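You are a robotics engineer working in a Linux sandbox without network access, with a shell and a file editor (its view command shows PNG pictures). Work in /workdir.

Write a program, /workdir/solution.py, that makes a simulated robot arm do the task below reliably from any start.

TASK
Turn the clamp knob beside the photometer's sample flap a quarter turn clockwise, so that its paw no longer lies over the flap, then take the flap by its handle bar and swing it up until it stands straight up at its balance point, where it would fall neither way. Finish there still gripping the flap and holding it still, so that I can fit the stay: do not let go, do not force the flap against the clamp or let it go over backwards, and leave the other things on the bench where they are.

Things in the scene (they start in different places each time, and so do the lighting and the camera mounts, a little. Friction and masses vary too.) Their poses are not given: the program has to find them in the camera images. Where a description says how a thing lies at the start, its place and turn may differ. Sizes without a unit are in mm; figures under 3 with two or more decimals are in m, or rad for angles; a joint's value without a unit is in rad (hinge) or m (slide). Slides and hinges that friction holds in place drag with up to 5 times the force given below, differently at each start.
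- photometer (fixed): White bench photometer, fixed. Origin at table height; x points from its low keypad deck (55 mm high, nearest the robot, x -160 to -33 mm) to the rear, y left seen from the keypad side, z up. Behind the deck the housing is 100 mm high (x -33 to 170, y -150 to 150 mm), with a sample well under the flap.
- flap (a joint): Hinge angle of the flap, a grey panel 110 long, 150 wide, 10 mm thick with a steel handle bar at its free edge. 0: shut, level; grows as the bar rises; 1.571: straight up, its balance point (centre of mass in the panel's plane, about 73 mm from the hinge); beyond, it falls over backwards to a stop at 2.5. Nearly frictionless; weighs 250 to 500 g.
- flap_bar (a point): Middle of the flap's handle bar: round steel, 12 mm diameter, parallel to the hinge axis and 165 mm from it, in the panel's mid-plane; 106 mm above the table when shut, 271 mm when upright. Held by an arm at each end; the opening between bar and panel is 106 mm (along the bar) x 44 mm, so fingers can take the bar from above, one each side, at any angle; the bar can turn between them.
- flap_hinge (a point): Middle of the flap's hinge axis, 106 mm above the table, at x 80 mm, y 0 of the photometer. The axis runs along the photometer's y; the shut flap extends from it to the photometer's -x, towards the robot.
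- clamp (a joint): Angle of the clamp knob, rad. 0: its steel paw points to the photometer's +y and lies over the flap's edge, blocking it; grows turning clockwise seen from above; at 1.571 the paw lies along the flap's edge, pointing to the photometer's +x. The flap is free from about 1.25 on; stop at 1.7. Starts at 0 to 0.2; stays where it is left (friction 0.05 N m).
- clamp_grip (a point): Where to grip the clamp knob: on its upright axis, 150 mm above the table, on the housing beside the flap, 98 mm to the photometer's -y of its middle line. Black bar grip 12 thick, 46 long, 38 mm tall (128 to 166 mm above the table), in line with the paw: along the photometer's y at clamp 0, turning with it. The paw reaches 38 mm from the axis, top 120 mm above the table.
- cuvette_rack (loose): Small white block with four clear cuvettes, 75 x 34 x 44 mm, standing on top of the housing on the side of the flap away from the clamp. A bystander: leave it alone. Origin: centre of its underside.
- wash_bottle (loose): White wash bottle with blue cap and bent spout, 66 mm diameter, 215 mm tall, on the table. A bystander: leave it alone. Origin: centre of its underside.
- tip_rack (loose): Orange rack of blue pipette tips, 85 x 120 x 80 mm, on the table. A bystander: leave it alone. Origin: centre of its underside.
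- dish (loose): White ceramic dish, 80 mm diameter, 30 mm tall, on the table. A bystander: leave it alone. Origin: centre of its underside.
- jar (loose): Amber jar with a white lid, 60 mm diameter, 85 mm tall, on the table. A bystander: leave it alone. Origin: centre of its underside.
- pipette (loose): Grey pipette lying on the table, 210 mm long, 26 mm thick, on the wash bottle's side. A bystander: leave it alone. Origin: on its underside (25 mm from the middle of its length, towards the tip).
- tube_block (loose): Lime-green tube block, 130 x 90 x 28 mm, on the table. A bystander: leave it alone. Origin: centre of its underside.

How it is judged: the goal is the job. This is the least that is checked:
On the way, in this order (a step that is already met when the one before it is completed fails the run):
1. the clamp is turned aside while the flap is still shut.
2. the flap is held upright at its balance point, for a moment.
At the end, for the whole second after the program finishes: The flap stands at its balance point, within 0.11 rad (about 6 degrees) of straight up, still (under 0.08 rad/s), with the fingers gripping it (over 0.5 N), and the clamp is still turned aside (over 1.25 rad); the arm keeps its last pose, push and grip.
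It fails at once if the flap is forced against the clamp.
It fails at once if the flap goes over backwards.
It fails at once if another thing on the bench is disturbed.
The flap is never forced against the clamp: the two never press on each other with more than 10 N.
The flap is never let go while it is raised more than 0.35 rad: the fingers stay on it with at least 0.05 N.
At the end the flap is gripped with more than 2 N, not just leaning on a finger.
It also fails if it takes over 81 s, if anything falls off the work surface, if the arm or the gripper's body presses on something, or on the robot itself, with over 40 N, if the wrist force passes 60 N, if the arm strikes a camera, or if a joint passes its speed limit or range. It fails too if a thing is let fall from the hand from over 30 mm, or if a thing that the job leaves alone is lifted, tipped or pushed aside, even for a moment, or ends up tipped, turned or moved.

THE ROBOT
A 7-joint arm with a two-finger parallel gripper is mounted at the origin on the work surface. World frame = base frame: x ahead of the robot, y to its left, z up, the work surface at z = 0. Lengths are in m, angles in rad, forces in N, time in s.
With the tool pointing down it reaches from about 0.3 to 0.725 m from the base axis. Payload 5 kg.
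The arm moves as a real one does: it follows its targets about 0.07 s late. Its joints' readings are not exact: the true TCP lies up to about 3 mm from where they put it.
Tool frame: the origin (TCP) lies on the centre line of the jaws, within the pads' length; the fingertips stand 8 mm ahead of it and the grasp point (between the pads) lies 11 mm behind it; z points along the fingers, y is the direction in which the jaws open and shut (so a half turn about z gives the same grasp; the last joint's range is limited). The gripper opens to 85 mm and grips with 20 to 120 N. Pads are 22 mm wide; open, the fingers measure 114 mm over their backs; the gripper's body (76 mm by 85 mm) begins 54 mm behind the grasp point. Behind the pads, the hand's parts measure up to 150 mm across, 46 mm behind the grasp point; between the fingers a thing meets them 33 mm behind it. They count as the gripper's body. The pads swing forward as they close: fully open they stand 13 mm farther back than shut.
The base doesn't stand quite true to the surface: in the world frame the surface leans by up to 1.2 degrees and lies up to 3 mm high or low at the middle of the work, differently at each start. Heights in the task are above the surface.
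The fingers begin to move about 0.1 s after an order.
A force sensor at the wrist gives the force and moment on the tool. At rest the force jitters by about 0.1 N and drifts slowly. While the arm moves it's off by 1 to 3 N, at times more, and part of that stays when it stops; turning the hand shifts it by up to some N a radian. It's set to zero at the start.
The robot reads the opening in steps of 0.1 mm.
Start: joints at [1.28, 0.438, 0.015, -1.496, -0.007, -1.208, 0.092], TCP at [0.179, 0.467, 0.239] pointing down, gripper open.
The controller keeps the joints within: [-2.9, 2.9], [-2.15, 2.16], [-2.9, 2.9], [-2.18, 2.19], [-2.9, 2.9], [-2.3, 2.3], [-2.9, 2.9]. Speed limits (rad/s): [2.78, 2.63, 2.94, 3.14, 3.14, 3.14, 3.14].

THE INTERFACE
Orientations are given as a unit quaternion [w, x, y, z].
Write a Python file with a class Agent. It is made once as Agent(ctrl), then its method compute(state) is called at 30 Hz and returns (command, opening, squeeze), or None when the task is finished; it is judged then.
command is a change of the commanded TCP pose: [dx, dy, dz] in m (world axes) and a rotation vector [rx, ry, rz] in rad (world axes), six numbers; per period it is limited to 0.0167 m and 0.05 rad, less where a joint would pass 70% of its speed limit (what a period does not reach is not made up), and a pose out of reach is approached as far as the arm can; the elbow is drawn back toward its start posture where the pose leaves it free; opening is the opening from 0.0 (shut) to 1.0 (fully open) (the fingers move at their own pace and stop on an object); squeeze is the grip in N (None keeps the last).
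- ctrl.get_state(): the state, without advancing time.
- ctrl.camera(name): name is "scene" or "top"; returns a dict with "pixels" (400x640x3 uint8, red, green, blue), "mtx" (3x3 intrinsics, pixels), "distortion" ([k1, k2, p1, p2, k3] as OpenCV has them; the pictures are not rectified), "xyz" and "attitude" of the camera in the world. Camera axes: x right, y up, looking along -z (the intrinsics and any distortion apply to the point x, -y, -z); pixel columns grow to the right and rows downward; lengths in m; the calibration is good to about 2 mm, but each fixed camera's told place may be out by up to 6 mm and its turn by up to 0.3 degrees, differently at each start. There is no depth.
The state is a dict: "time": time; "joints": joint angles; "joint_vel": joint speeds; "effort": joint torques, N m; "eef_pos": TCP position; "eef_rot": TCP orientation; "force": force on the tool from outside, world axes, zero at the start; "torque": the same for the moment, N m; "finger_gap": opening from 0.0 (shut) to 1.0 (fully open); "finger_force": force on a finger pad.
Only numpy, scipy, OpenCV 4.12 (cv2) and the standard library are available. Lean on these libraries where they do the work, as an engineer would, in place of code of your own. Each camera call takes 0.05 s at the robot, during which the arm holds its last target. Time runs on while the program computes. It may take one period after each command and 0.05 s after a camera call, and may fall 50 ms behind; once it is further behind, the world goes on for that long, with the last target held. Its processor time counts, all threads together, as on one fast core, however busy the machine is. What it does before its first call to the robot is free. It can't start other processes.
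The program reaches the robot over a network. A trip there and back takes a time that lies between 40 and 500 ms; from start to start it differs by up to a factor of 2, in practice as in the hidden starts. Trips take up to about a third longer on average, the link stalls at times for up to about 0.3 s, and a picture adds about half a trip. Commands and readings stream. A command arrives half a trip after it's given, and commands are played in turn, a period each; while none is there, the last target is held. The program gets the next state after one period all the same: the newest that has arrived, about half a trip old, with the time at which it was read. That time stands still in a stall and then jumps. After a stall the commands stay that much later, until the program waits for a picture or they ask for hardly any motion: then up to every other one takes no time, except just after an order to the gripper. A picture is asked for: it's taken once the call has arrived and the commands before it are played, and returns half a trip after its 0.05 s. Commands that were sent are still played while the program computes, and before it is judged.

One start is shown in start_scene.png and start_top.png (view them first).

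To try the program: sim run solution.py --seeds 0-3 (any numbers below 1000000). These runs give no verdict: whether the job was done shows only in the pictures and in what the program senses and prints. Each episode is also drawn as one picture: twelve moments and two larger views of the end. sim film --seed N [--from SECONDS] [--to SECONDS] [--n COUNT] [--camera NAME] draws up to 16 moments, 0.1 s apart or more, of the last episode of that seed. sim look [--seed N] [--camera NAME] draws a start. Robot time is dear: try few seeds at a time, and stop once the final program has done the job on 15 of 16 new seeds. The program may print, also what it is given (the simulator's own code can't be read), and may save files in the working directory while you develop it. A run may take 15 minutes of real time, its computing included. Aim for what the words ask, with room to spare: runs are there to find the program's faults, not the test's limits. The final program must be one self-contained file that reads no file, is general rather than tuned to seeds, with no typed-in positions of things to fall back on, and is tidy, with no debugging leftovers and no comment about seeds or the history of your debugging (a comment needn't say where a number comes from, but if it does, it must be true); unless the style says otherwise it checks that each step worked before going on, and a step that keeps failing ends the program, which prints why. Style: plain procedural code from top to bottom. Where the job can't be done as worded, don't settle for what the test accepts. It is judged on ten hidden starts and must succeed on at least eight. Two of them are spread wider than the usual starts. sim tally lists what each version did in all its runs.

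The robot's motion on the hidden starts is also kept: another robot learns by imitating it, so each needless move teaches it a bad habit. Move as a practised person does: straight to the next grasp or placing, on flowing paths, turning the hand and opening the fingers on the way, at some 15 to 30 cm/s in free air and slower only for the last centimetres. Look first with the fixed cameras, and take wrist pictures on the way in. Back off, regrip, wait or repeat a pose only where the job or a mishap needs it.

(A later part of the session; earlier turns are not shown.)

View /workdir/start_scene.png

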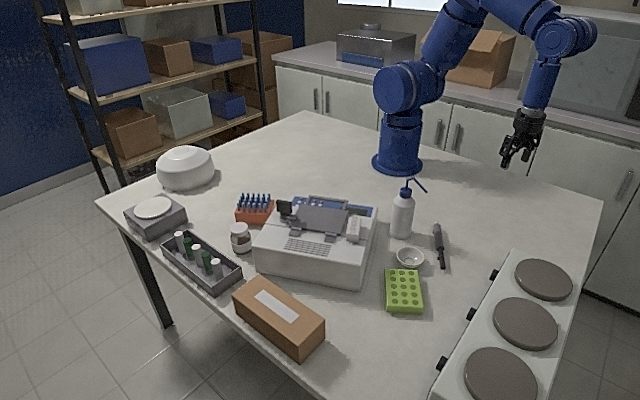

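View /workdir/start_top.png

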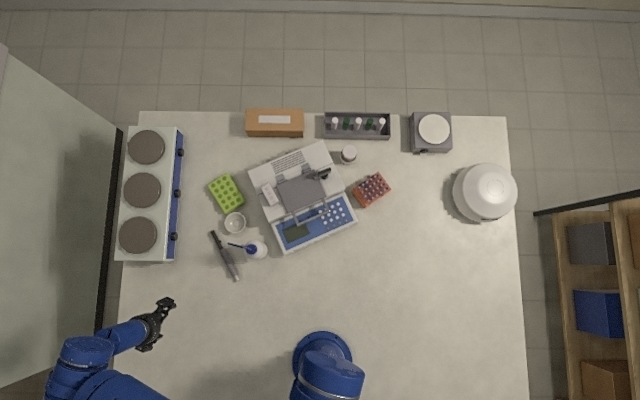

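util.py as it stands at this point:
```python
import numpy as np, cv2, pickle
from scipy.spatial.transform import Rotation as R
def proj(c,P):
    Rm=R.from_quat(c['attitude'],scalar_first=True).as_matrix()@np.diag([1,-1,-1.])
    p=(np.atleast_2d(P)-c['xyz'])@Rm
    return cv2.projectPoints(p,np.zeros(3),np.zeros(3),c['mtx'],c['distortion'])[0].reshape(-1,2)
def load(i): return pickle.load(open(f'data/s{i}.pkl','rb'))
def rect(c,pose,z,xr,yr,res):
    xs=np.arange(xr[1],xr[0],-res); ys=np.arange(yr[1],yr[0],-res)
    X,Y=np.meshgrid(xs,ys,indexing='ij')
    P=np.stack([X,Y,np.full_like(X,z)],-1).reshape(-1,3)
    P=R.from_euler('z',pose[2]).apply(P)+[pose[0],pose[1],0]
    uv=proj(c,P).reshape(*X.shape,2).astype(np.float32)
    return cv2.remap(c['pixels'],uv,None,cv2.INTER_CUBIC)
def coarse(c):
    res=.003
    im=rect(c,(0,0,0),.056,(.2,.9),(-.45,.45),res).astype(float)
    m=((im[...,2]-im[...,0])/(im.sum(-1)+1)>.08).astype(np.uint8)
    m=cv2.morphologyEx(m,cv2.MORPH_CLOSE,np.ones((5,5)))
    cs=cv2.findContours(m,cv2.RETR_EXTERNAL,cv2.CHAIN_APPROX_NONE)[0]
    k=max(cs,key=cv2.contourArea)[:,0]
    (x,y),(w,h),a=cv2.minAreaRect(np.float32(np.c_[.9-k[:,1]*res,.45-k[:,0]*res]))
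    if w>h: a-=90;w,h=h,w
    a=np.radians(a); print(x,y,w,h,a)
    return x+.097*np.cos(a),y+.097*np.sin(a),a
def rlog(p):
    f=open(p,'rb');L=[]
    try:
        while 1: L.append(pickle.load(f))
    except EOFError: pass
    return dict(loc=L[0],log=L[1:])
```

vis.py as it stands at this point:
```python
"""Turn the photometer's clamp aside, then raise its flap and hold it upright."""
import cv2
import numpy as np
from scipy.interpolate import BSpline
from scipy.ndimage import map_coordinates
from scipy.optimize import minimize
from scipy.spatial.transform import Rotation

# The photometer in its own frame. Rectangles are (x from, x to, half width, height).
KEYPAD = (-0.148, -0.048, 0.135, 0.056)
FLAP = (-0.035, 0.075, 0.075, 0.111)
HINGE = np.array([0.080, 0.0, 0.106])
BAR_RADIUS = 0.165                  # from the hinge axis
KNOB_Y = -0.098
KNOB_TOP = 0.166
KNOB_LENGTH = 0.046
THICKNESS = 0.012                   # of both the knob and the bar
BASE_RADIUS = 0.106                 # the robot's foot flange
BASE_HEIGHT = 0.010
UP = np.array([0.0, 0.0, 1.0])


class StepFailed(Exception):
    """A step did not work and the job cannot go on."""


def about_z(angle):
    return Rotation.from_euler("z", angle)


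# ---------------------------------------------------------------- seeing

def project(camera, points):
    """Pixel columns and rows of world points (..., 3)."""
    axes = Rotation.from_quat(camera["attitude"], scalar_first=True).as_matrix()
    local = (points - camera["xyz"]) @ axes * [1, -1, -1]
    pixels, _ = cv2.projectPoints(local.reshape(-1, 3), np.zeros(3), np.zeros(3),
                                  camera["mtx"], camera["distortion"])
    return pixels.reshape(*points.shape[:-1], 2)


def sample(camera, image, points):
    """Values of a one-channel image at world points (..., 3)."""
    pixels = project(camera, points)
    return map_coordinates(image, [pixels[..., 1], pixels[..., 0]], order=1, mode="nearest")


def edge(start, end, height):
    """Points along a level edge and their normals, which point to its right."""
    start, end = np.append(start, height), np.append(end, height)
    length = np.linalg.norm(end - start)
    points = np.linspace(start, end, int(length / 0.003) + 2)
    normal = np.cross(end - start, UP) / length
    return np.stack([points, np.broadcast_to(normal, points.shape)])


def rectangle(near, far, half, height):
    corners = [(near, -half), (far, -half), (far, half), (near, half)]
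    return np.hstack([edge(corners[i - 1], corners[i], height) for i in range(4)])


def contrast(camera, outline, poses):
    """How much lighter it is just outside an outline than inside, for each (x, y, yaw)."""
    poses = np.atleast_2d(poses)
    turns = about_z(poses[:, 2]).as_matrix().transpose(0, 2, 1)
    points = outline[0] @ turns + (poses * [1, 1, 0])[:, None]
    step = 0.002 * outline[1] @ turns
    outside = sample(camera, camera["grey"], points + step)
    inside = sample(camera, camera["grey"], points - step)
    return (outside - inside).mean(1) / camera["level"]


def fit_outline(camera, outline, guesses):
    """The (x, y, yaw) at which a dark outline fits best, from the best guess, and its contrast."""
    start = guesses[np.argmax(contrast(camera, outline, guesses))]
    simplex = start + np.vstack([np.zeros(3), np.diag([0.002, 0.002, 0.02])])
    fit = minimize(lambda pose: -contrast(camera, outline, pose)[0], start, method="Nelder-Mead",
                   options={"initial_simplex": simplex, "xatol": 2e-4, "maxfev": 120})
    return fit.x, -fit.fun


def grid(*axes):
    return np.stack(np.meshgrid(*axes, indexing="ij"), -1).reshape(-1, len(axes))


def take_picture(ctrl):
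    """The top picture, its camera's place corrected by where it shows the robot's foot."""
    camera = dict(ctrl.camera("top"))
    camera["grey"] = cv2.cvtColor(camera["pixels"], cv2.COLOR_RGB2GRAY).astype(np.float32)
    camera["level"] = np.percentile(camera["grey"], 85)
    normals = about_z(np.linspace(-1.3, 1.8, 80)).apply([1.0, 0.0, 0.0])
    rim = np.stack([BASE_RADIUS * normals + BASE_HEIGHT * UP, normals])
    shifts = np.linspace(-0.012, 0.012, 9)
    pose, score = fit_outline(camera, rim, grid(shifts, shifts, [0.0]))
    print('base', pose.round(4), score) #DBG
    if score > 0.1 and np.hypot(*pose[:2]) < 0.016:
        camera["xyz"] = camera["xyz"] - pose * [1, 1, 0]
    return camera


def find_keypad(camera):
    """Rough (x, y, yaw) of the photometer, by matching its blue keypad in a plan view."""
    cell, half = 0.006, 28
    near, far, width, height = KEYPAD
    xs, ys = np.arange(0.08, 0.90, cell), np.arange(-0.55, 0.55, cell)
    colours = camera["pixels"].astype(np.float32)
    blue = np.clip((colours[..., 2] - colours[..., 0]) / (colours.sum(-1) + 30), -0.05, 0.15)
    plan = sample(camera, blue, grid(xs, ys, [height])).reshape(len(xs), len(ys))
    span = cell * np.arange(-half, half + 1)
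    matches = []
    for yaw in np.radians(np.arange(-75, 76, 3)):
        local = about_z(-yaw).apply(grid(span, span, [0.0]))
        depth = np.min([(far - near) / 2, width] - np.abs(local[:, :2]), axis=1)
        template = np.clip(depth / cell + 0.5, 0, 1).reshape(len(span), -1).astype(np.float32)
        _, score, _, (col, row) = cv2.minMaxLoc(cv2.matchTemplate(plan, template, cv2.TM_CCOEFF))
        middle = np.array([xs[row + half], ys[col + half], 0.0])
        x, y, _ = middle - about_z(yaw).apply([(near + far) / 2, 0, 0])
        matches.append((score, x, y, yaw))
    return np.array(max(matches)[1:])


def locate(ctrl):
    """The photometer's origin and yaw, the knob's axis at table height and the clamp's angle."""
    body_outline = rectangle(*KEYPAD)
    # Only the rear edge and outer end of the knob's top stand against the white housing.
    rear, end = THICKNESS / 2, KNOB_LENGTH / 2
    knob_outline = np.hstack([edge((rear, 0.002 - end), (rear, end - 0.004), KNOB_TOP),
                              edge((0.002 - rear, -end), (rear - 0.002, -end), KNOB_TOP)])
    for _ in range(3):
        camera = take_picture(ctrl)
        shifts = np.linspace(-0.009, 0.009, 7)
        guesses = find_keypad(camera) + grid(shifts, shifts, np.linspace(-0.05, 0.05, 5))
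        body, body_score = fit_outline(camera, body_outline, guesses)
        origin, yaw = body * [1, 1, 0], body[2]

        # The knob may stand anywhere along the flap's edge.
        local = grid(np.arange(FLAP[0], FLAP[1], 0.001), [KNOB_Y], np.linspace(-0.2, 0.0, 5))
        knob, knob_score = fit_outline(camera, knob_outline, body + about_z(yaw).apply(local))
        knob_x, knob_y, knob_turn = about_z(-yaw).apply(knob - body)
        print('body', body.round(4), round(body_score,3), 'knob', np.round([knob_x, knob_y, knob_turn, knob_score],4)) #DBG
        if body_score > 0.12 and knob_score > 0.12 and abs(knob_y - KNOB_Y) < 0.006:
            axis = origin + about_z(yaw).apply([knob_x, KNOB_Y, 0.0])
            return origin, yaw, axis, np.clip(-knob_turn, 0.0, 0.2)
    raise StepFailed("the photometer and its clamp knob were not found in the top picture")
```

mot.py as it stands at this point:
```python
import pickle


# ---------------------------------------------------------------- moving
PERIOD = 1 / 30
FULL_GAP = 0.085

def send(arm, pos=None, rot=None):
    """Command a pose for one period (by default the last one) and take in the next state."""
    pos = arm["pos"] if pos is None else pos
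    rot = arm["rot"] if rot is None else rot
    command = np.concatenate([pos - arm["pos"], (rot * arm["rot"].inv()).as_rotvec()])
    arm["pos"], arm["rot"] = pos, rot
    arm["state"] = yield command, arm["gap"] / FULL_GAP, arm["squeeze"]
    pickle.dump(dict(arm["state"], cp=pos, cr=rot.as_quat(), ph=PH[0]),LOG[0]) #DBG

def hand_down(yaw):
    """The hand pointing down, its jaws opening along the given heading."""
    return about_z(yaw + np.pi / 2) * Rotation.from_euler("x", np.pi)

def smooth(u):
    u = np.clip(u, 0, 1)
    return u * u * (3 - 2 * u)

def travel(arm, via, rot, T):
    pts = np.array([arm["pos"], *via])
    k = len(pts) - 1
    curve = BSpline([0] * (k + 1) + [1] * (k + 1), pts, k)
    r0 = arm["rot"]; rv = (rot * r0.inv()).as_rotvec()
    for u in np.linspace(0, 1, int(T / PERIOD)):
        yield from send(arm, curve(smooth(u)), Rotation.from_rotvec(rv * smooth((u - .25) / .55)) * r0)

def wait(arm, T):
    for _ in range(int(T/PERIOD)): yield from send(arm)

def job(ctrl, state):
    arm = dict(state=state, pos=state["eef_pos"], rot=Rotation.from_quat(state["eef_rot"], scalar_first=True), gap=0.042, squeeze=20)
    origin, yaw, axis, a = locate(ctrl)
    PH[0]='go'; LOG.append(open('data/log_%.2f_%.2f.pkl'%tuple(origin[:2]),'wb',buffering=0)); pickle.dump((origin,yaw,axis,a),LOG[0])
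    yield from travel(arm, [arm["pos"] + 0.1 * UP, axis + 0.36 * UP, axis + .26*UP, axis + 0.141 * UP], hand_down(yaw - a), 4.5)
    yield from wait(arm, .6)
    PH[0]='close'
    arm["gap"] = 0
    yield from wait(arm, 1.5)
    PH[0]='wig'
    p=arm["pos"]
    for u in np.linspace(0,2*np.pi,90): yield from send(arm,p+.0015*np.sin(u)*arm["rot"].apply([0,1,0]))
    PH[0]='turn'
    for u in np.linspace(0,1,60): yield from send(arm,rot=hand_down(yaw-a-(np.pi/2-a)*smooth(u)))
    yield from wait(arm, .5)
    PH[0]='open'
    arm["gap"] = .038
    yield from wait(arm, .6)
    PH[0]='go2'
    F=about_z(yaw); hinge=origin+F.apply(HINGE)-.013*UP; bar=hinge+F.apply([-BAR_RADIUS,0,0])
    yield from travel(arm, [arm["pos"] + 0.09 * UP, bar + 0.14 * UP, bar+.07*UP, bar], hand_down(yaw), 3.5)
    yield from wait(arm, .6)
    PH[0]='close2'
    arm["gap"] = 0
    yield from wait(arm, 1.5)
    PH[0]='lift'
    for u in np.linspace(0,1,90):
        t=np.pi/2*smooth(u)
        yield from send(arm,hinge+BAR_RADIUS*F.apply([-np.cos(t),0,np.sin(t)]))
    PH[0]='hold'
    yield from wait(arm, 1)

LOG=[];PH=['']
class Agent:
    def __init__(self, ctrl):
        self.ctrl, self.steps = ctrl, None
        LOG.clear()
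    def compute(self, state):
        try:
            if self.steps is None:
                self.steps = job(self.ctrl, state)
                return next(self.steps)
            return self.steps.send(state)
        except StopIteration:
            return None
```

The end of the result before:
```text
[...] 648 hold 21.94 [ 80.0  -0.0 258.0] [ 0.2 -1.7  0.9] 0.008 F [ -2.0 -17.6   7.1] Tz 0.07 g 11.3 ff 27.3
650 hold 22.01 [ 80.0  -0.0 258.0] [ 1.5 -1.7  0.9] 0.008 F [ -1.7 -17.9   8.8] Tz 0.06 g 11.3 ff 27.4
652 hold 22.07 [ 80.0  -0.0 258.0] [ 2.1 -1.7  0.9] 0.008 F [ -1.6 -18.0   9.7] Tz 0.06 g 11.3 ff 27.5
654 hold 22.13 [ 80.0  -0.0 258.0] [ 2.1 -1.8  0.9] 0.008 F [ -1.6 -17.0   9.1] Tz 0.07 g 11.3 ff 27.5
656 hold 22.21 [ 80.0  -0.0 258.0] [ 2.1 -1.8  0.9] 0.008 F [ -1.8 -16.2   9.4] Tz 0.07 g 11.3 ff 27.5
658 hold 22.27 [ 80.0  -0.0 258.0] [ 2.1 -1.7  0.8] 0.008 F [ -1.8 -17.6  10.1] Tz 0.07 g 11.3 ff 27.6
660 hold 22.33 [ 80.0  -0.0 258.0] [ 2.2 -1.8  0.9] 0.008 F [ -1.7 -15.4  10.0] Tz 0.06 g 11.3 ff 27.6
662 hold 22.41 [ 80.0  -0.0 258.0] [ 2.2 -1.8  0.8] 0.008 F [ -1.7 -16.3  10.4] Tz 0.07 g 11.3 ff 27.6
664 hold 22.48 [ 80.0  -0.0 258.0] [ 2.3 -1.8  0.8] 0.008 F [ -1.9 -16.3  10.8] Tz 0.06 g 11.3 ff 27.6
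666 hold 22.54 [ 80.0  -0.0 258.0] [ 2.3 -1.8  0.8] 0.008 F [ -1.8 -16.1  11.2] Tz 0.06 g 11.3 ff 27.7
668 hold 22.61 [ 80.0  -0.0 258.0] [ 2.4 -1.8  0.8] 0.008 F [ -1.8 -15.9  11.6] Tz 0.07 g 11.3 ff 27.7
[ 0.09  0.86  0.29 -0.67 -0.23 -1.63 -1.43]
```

```bash
cd /workdir; python3 - <<'E'
s=open('vis.py').read()
a=s.index("# The photometer in its own"); b=s.index("class StepFailed")
s=s[:a]+'''# The photometer, in its own frame.
KEYPAD = (-0.148, -0.048, 0.135, 0.056)     # blue panel: x from, x to, half width, height
FLAP_X = (-0.035, 0.075)
HINGE = np.array([0.080, 0.0, 0.106])
SWING_RADIUS = 0.165                # from the hinge axis to the bar
KNOB_Y = -0.098
KNOB_TOP = 0.166
KNOB_LENGTH = 0.046
THICKNESS = 0.012                   # of both the knob and the bar

# The robot.
PERIOD = 1 / 30
FULL_GAP = 0.085
BASE_RADIUS = 0.106                 # of its foot flange
BASE_HEIGHT = 0.010
HAND_LENGTH = 0.37                  # roughly, from the wrist to the TCP
EASY_REACH = 0.64                   # farther out, the hand leans to keep the elbow bent

# How it moves and grips.
KNOB_GRIP_HEIGHT = 0.142            # of the TCP
BAR_DEPTH = 0.013                   # how far behind the TCP the bar is held
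TRAVEL_SPEED = 0.29
TURN_SPEED = 1.4
CLOSING_SPEED = 0.020
GIVE = 1e-4                         # m per N: how far the gripping hand yields to a load
BUMP_FORCE = 15.0
JAM_FORCE = 45.0
TRIES = 3

UP = np.array([0.0, 0.0, 1.0])


'''+s[b:]
s=s.replace("np.arange(FLAP[0], FLAP[1], 0.001)","np.arange(*FLAP_X, 0.001)").replace("in range(3):","in range(TRIES):")
s=s.replace('''hold it upright."""''','''hold it upright.

The top camera finds the photometer and the knob to within some millimetres; touch does the rest.
The steps that move the arm are generators: each yields one command a period.
"""''')
open('vis.py','w').write(s)
E
cat > mot.py <<'E'


# ---------------------------------------------------------------- moving

def hand_down(heading):
    """The hand pointing down, its jaws opening along the given heading."""
    return about_z(heading + np.pi / 2) * Rotation.from_euler("x", np.pi)


def ease(share):
    share = np.clip(share, 0, 1)
    return share * share * (3 - 2 * share)


def read(arm, state):
    """Take in a state. It is not fresh while the link stalls."""
    arm["fresh"] = state["time"] > arm["time"]
    arm["time"] = state["time"]
    arm["pos"] = np.array(state["eef_pos"])
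    arm["rot"] = Rotation.from_quat(state["eef_rot"], scalar_first=True)
    arm["gap"] = state["finger_gap"] * FULL_GAP
    arm["grip"] = state["finger_force"]
    arm["load"] = state["force"] - arm["force_zero"]
    if arm["grip"] < 0.1 and np.linalg.norm(arm["load"]) < 6.0:
        arm["force_zero"] = arm["force_zero"] + 0.1 * arm["load"]
    if LOG: pickle.dump(dict(state, cp=arm["aim_pos"], cr=arm["aim_rot"].as_quat(), ph=PH[0]),LOG[0]) #DBG


def send(arm, pos, rot):
    """Command a pose for one period."""
    command = np.concatenate([pos - arm["aim_pos"], (rot * arm["aim_rot"].inv()).as_rotvec()])
    arm["aim_pos"], arm["aim_rot"] = pos, rot
    read(arm, (yield command, arm["aim_gap"] / FULL_GAP, arm["squeeze"]))


def hold_until(arm, done, seconds):
    """Keep the pose until done() or the time is up; tell whether it was done."""
    for _ in range(round(seconds / PERIOD)):
        if done():
            return True
        yield from send(arm, arm["aim_pos"], arm["aim_rot"])
    return False


def travel(arm, via, rot, guarded=True):
    """Follow a Bezier curve, turning the hand clear of both its ends. False after a bump."""
    PH[0]='go' #DBG
    order = len(via) + 1
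    curve = BSpline([0] * order + [1] * order, [arm["aim_pos"], *via], order - 1)
    shares = np.linspace(0, 1, 600)
    steps = np.linalg.norm(np.diff(curve(shares), axis=0), axis=1)
    gone = np.append(0, np.cumsum(steps))
    length, middles = gone[-1], gone[1:] - steps / 2

    start_rot = arm["aim_rot"]
    turn = (rot * start_rot.inv()).as_rotvec()
    margin = min(0.03, length / 4)
    turned = ease((gone - margin) / (length - 2 * margin))

    left = length - middles
    speeds = np.min([np.sqrt(1.2 * middles), np.sqrt(0.6 * left), 0.035 + 2.2 * left], axis=0)
    speeds = np.minimum(speeds, TRAVEL_SPEED)
    turn_times = np.diff(turned) * np.linalg.norm(turn) / TURN_SPEED
    times = np.append(0, np.cumsum(np.linalg.norm([steps / speeds, turn_times], 4, axis=0)))
    for time in np.arange(PERIOD, times[-1] + PERIOD, PERIOD):
        yield from send(arm, curve(np.interp(time, times, shares)),
                        Rotation.from_rotvec(np.interp(time, times, turned) * turn) * start_rot)
        if guarded and np.linalg.norm(arm["load"]) > BUMP_FORCE:
            return False
    return True


def is_gripping(arm):
    return arm["grip"] > 8.0 and abs(arm["gap"] - THICKNESS) < 0.003


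def relaxed_pos(arm):
    """Where the hand has to be in order not to strain what it grips."""
    return arm["pos"] + GIVE * arm["load"]


def check_strain(arm, name):
    if np.linalg.norm(arm["load"]) > JAM_FORCE:
        raise StepFailed(f"the {name} resists with more than {JAM_FORCE:.0f} N")


def close_centred(arm, doubt):
    """Close gently on a fixed part up to `doubt` off centre, centring on it. True if gripped."""
    PH[0]='close' #DBG
    across = arm["aim_rot"].apply([0.0, 1.0, 0.0])
    middle = arm["aim_pos"] @ across
    arm["aim_gap"], arm["squeeze"] = THICKNESS + 2 * doubt, 20.0
    steady = 0
    for _ in range(round(5.0 / PERIOD)):
        push = arm["load"] @ across
        if arm["fresh"]:
            if arm["grip"] > 0.5 and abs(push) > 2.0:
                # One finger touches first: the part's middle lies half the slack to its side.
                slack = max(arm["gap"] - THICKNESS, 0.0)
                middle = relaxed_pos(arm) @ across if slack < 0.001 else (
                    arm["pos"] @ across + np.sign(push) * slack / 2)
            if arm["aim_gap"] < THICKNESS - 0.001:
                arm["aim_gap"] = 0.0
            elif abs(push) < 10.0:
                arm["aim_gap"] -= CLOSING_SPEED * PERIOD
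            steady = steady + 1 if is_gripping(arm) and abs(push) < 12.0 else 0
        if steady >= 2:
            return True
        if arm["gap"] < THICKNESS / 2:
            return False
        shift = np.clip(middle - arm["aim_pos"] @ across, -0.0012, 0.0012)
        yield from send(arm, arm["aim_pos"] + shift * across, arm["aim_rot"])
    return False


def grasp(arm, name, via, rot, doubt):
    """Go along `via` and grip the part at its end; after a miss, come down again opened wider."""
    target = via[-1]
    arm["aim_gap"] = THICKNESS + 2 * (doubt + 0.007)
    for _ in range(TRIES):
        if (yield from travel(arm, via, rot)) and (yield from close_centred(arm, doubt)):
            return
        print(f"Missed the {name}; backing off.")
        doubt += 0.004
        arm["aim_gap"] = THICKNESS + 2 * (doubt + 0.007)
        yield from hold_until(arm, lambda: not is_gripping(arm), 1.5)
        clear = np.append(arm["pos"][:2], max(arm["pos"][2] + 0.02, target[2] + 0.05))
        yield from travel(arm, [clear], arm["aim_rot"], guarded=False)
        above = np.append(target[:2], clear[2] + 0.02)
        via = [above, above, target]
    raise StepFailed(f"the {name} could not be gripped")


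# ---------------------------------------------------------------- the job

def turn_clamp(arm, yaw, start_angle):
    """Turn the gripped knob to a quarter turn and let it go. Returns where its axis was felt."""
    PH[0]='turn' #DBG
    first_across, first_pos = arm["rot"].apply([0, 1, 0])[:2], arm["pos"][:2]
    arm["squeeze"] = 30.0
    duration, share = 1.9, 0.0
    for _ in range(round(8.0 / PERIOD)):
        pos = arm["aim_pos"]
        if arm["fresh"]:
            pos = pos + 0.2 * (relaxed_pos(arm) - pos)
        share += PERIOD / duration * np.interp(np.linalg.norm(arm["load"]), [20, 35], [1, 0.2])
        angle = start_angle + (np.pi / 2 - start_angle) * ease(share)
        yield from send(arm, pos, hand_down(yaw - angle))
        check_strain(arm, "clamp knob")
        if share >= 1 and (arm["rot"] * arm["aim_rot"].inv()).magnitude() < 0.05:
            if is_gripping(arm):
                break
            arm["squeeze"] = 60.0       # a stiff knob lags behind and wedges the jaws apart
    else:
        raise StepFailed("the clamp knob did not follow the hand through the quarter turn")

    # The axis lay midway between the jaws both before and after the turn.
    across = arm["rot"].apply([0, 1, 0])[:2]
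    axis = np.linalg.solve([first_across, across],
                           [first_across @ first_pos, across @ arm["pos"][:2]])
    PH[0]='open' #DBG
    arm["aim_gap"] = 0.038
    if not (yield from hold_until(arm, lambda: arm["gap"] > THICKNESS + 0.003, 3.0)):
        raise StepFailed("the fingers did not let go of the clamp knob")
    return np.append(axis, 0.0)


def raise_flap(arm, yaw):
    """Swing the gripped bar about the hinge until it stands still straight above it."""
    PH[0]='lift' #DBG
    frame = about_z(yaw)
    centre = arm["pos"] + frame.apply([SWING_RADIUS, 0, 0])      # of the TCP's arc
    lean = np.arcsin(max(np.hypot(*centre[:2]) - EASY_REACH, 0.0) / HAND_LENGTH)
    x, side, z = frame.inv().apply(arm["aim_pos"] - centre)
    radius, start_angle = np.hypot(x, z), np.arctan2(z, -x)
    duration, share = 3.0, 0.0
    for _ in range(round(12.0 / PERIOD)):
        if arm["fresh"]:
            x, y, z = frame.inv().apply(relaxed_pos(arm) - centre)
            radius += 0.2 * (np.hypot(x, z) - radius)
            radius = np.clip(radius, SWING_RADIUS - 0.008, SWING_RADIUS + 0.008)
            side = np.clip(side + 0.2 * (y - side), -0.012, 0.012)
        share += PERIOD / duration * np.interp(np.linalg.norm(arm["load"]), [20, 35], [1, 0.2])
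        angle = start_angle + (np.pi / 2 - start_angle) * ease(share)
        pos = centre + frame.apply([-radius * np.cos(angle), side, radius * np.sin(angle)])
        tilt = Rotation.from_rotvec(frame.apply([0, -lean * (1 - np.cos(angle)), 0]))
        last_pos = arm["pos"]
        yield from send(arm, pos, tilt * hand_down(yaw))
        check_strain(arm, "flap")
        if arm["gap"] < THICKNESS / 2:
            raise StepFailed("the flap's bar slipped out of the fingers")
        upright = abs(frame.inv().apply(arm["pos"] - centre)[0]) < 0.025 * SWING_RADIUS
        still = arm["fresh"] and np.linalg.norm(arm["pos"] - last_pos) < 0.002 * PERIOD
        if share >= 1 and upright and still and is_gripping(arm):
            print('end', (frame.inv().apply(arm["pos"] - centre)*1e3).round(1), 'load', arm['load'].round(1), 'grip %.1f lean %.2f'%(arm['grip'],lean)) #DBG
            return
    raise StepFailed("the flap did not come to rest upright in the fingers")


def do_job(ctrl, state):
    LOG.clear() #DBG
    arm = {"time": -1.0, "force_zero": np.zeros(3), "aim_gap": FULL_GAP, "squeeze": 20.0}
    read(arm, state)
    arm["aim_pos"], arm["aim_rot"] = arm["pos"], arm["rot"]
    origin, yaw, seen_axis, clamp_angle = locate(ctrl)
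    frame = about_z(yaw)
    LOG.append(open('data/log_%.3f_%.3f.pkl'%tuple(origin[:2]),'wb',buffering=0)); pickle.dump((origin,yaw,seen_axis,clamp_angle),LOG[0]); print(LOG[0].name) #DBG

    # Arch over the wash bottle, the tallest thing on the bench, and come down on the knob.
    knob = seen_axis + KNOB_GRIP_HEIGHT * UP
    away = arm["pos"] + 0.1 * (knob - arm["pos"]) + 0.09 * UP
    yield from grasp(arm, "clamp knob", [away, knob + 0.18 * UP, knob + 0.12 * UP, knob],
                     hand_down(yaw - clamp_angle), doubt=0.009)
    felt_axis = yield from turn_clamp(arm, yaw, clamp_angle)
    print('knob felt-seen', (frame.inv().apply(felt_axis-seen_axis)*1e3).round(1)) #DBG

    # The error that touch found at the knob holds for the bar as well.
    origin = origin + felt_axis - seen_axis
    bar = origin + frame.apply(HINGE - [SWING_RADIUS, 0, BAR_DEPTH])
    away = arm["aim_pos"] + frame.apply([-0.02, 0, 0.08])
    yield from grasp(arm, "flap's bar", [away, bar + 0.13 * UP, bar + 0.07 * UP, bar],
                     hand_down(yaw), doubt=0.006)
    print('bar felt-aim', (frame.inv().apply(arm['pos']-bar)*1e3).round(1)) #DBG
    yield from raise_flap(arm, yaw)
    print("The clamp is turned aside and the flap is held upright.")


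import pickle; LOG=[]; PH=[''] #DBG
class Agent:
    def __init__(self, ctrl):
        self.ctrl = ctrl
        self.job = None

    def compute(self, state):
        try:
            if self.job is None:
                self.job = do_job(self.ctrl, state)
                return next(self.job)
            return self.job.send(state)
        except StepFailed as reason:
            print(f"Stopped: {reason}.")
        except StopIteration:
            pass
        return None
E
cat > build.sh <<'E'
cat vis.py mot.py > exp.py; grep -v '#DBG' exp.py > solution.py
E
cat > peaks.py <<'E'
from util import *
import glob,os,itertools
for f in sorted(glob.glob('data/log_*'),key=os.path.getmtime):
    L=rlog(f)['log'];o=[]
    for k,g in itertools.groupby(L,lambda s:s['ph']):
        g=list(g);o.append('%s %.1fs %2.0fN'%(k,len(g)/30,max(np.linalg.norm(s['force']) for s in g)))
    print(f[9:-4].ljust(13),' | '.join(o),'minff %.0f'%min(s['finger_force'] for s in g),'q4 %.2f'%L[-1]['joints'][3])
E
sh build.sh; rm data/log_*; sim run exp.py --seeds 4-7; python3 peaks.py
```

```text
seed 4: ran (17.08 s, 0.11 s of it while the program computed)
  peaks (forces smoothed over 0.04 s; joint_speed as a share of its limit): {'wrist_N': 37.3, 'joint_speed': 0.38}
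  printed:
    base [-0.0022  0.0034 -0.0317] 0.4172191619873047
    body [0.5055 0.0532 0.4283] 0.284 knob [-2.000e-04 -9.760e-02 -1.831e-01  4.252e-01]
    data/log_0.505_0.053.pkl
    knob felt-seen [4.7 2.2 0. ]
    bar felt-aim [-0.2  0.2  0.2]
    end [  0.9   1.  173.3] load [-1.2 -0.3 12.3] grip 23.5 lean 0.00
    The clamp is turned aside and the flap is held upright.
seed 5: ran (7.76 s, 0.12 s of it while the program computed)
  peaks (forces smoothed over 0.04 s; joint_speed as a share of its limit): {'wrist_N': 58.9, 'joint_speed': 0.28}
  printed:
    base [ 0.0033  0.0031 -0.0047] 0.3117593228816986
    body [ 0.5016  0.104  -0.0664] 0.274 knob [-0.0032 -0.1002 -0.0954  0.3705]
    data/log_0.502_0.104.pkl
    Stopped: the clamp knob resists with more than 45 N.
seed 6: ran (7.62 s, 0.12 s of it while the program computed)
  peaks (forces smoothed over 0.04 s; joint_speed as a share of its limit): {'wrist_N': 50.02, 'joint_speed': 0.28}
  printed:
    base [-0.0007 -0.0045 -0.0036] 0.41522216796875
    body [ 0.5569 -0.0485 -0.0705] 0.219 knob [ 0.0444 -0.0981 -0.048   0.3761]
    data/log_0.557_-0.048.pkl
    Stopped: the clamp knob resists with more than 45 N.
seed 7: ran (7.32 s, 0.11 s of it while the program computed)
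  peaks (forces smoothed over 0.04 s; joint_speed as a share of its limit): {'wrist_N': 54.25, 'joint_speed': 0.29}
  printed:
    base [ 0.0026 -0.0024  0.0203] 0.3265089690685272
    body [0.5941 0.0744 0.1335] 0.254 knob [ 0.0057 -0.1001 -0.1109  0.4531]
    data/log_0.594_0.074.pkl
    Stopped: the clamp knob resists with more than 45 N.
seed 4 drawn, picture: /workdir/pics/film_14_4.png
seed 5 drawn, picture: /workdir/pics/film_14_5.png
seed 6 drawn, picture: /workdir/pics/film_14_6.png
seed 7 drawn, picture: /workdir/pics/film_14_7.png
4 run
0.594_0.074   go 3.4s  3N | close 1.4s 21N | turn 0.7s 52N minff 19 q4 -1.18
0.502_0.104   go 3.1s  3N | close 1.6s 17N | turn 1.0s 56N minff 19 q4 -1.62
0.557_-0.048  go 3.7s  3N | close 1.3s 17N | turn 0.6s 47N minff 20 q4 -1.20
0.505_0.053   go 3.3s  3N | close 1.6s 30N | turn 2.2s 34N | open 0.5s 33N | go 2.2s  3N | close 1.1s  8N | lift 4.1s 39N minff 19 q4 -1.13
```

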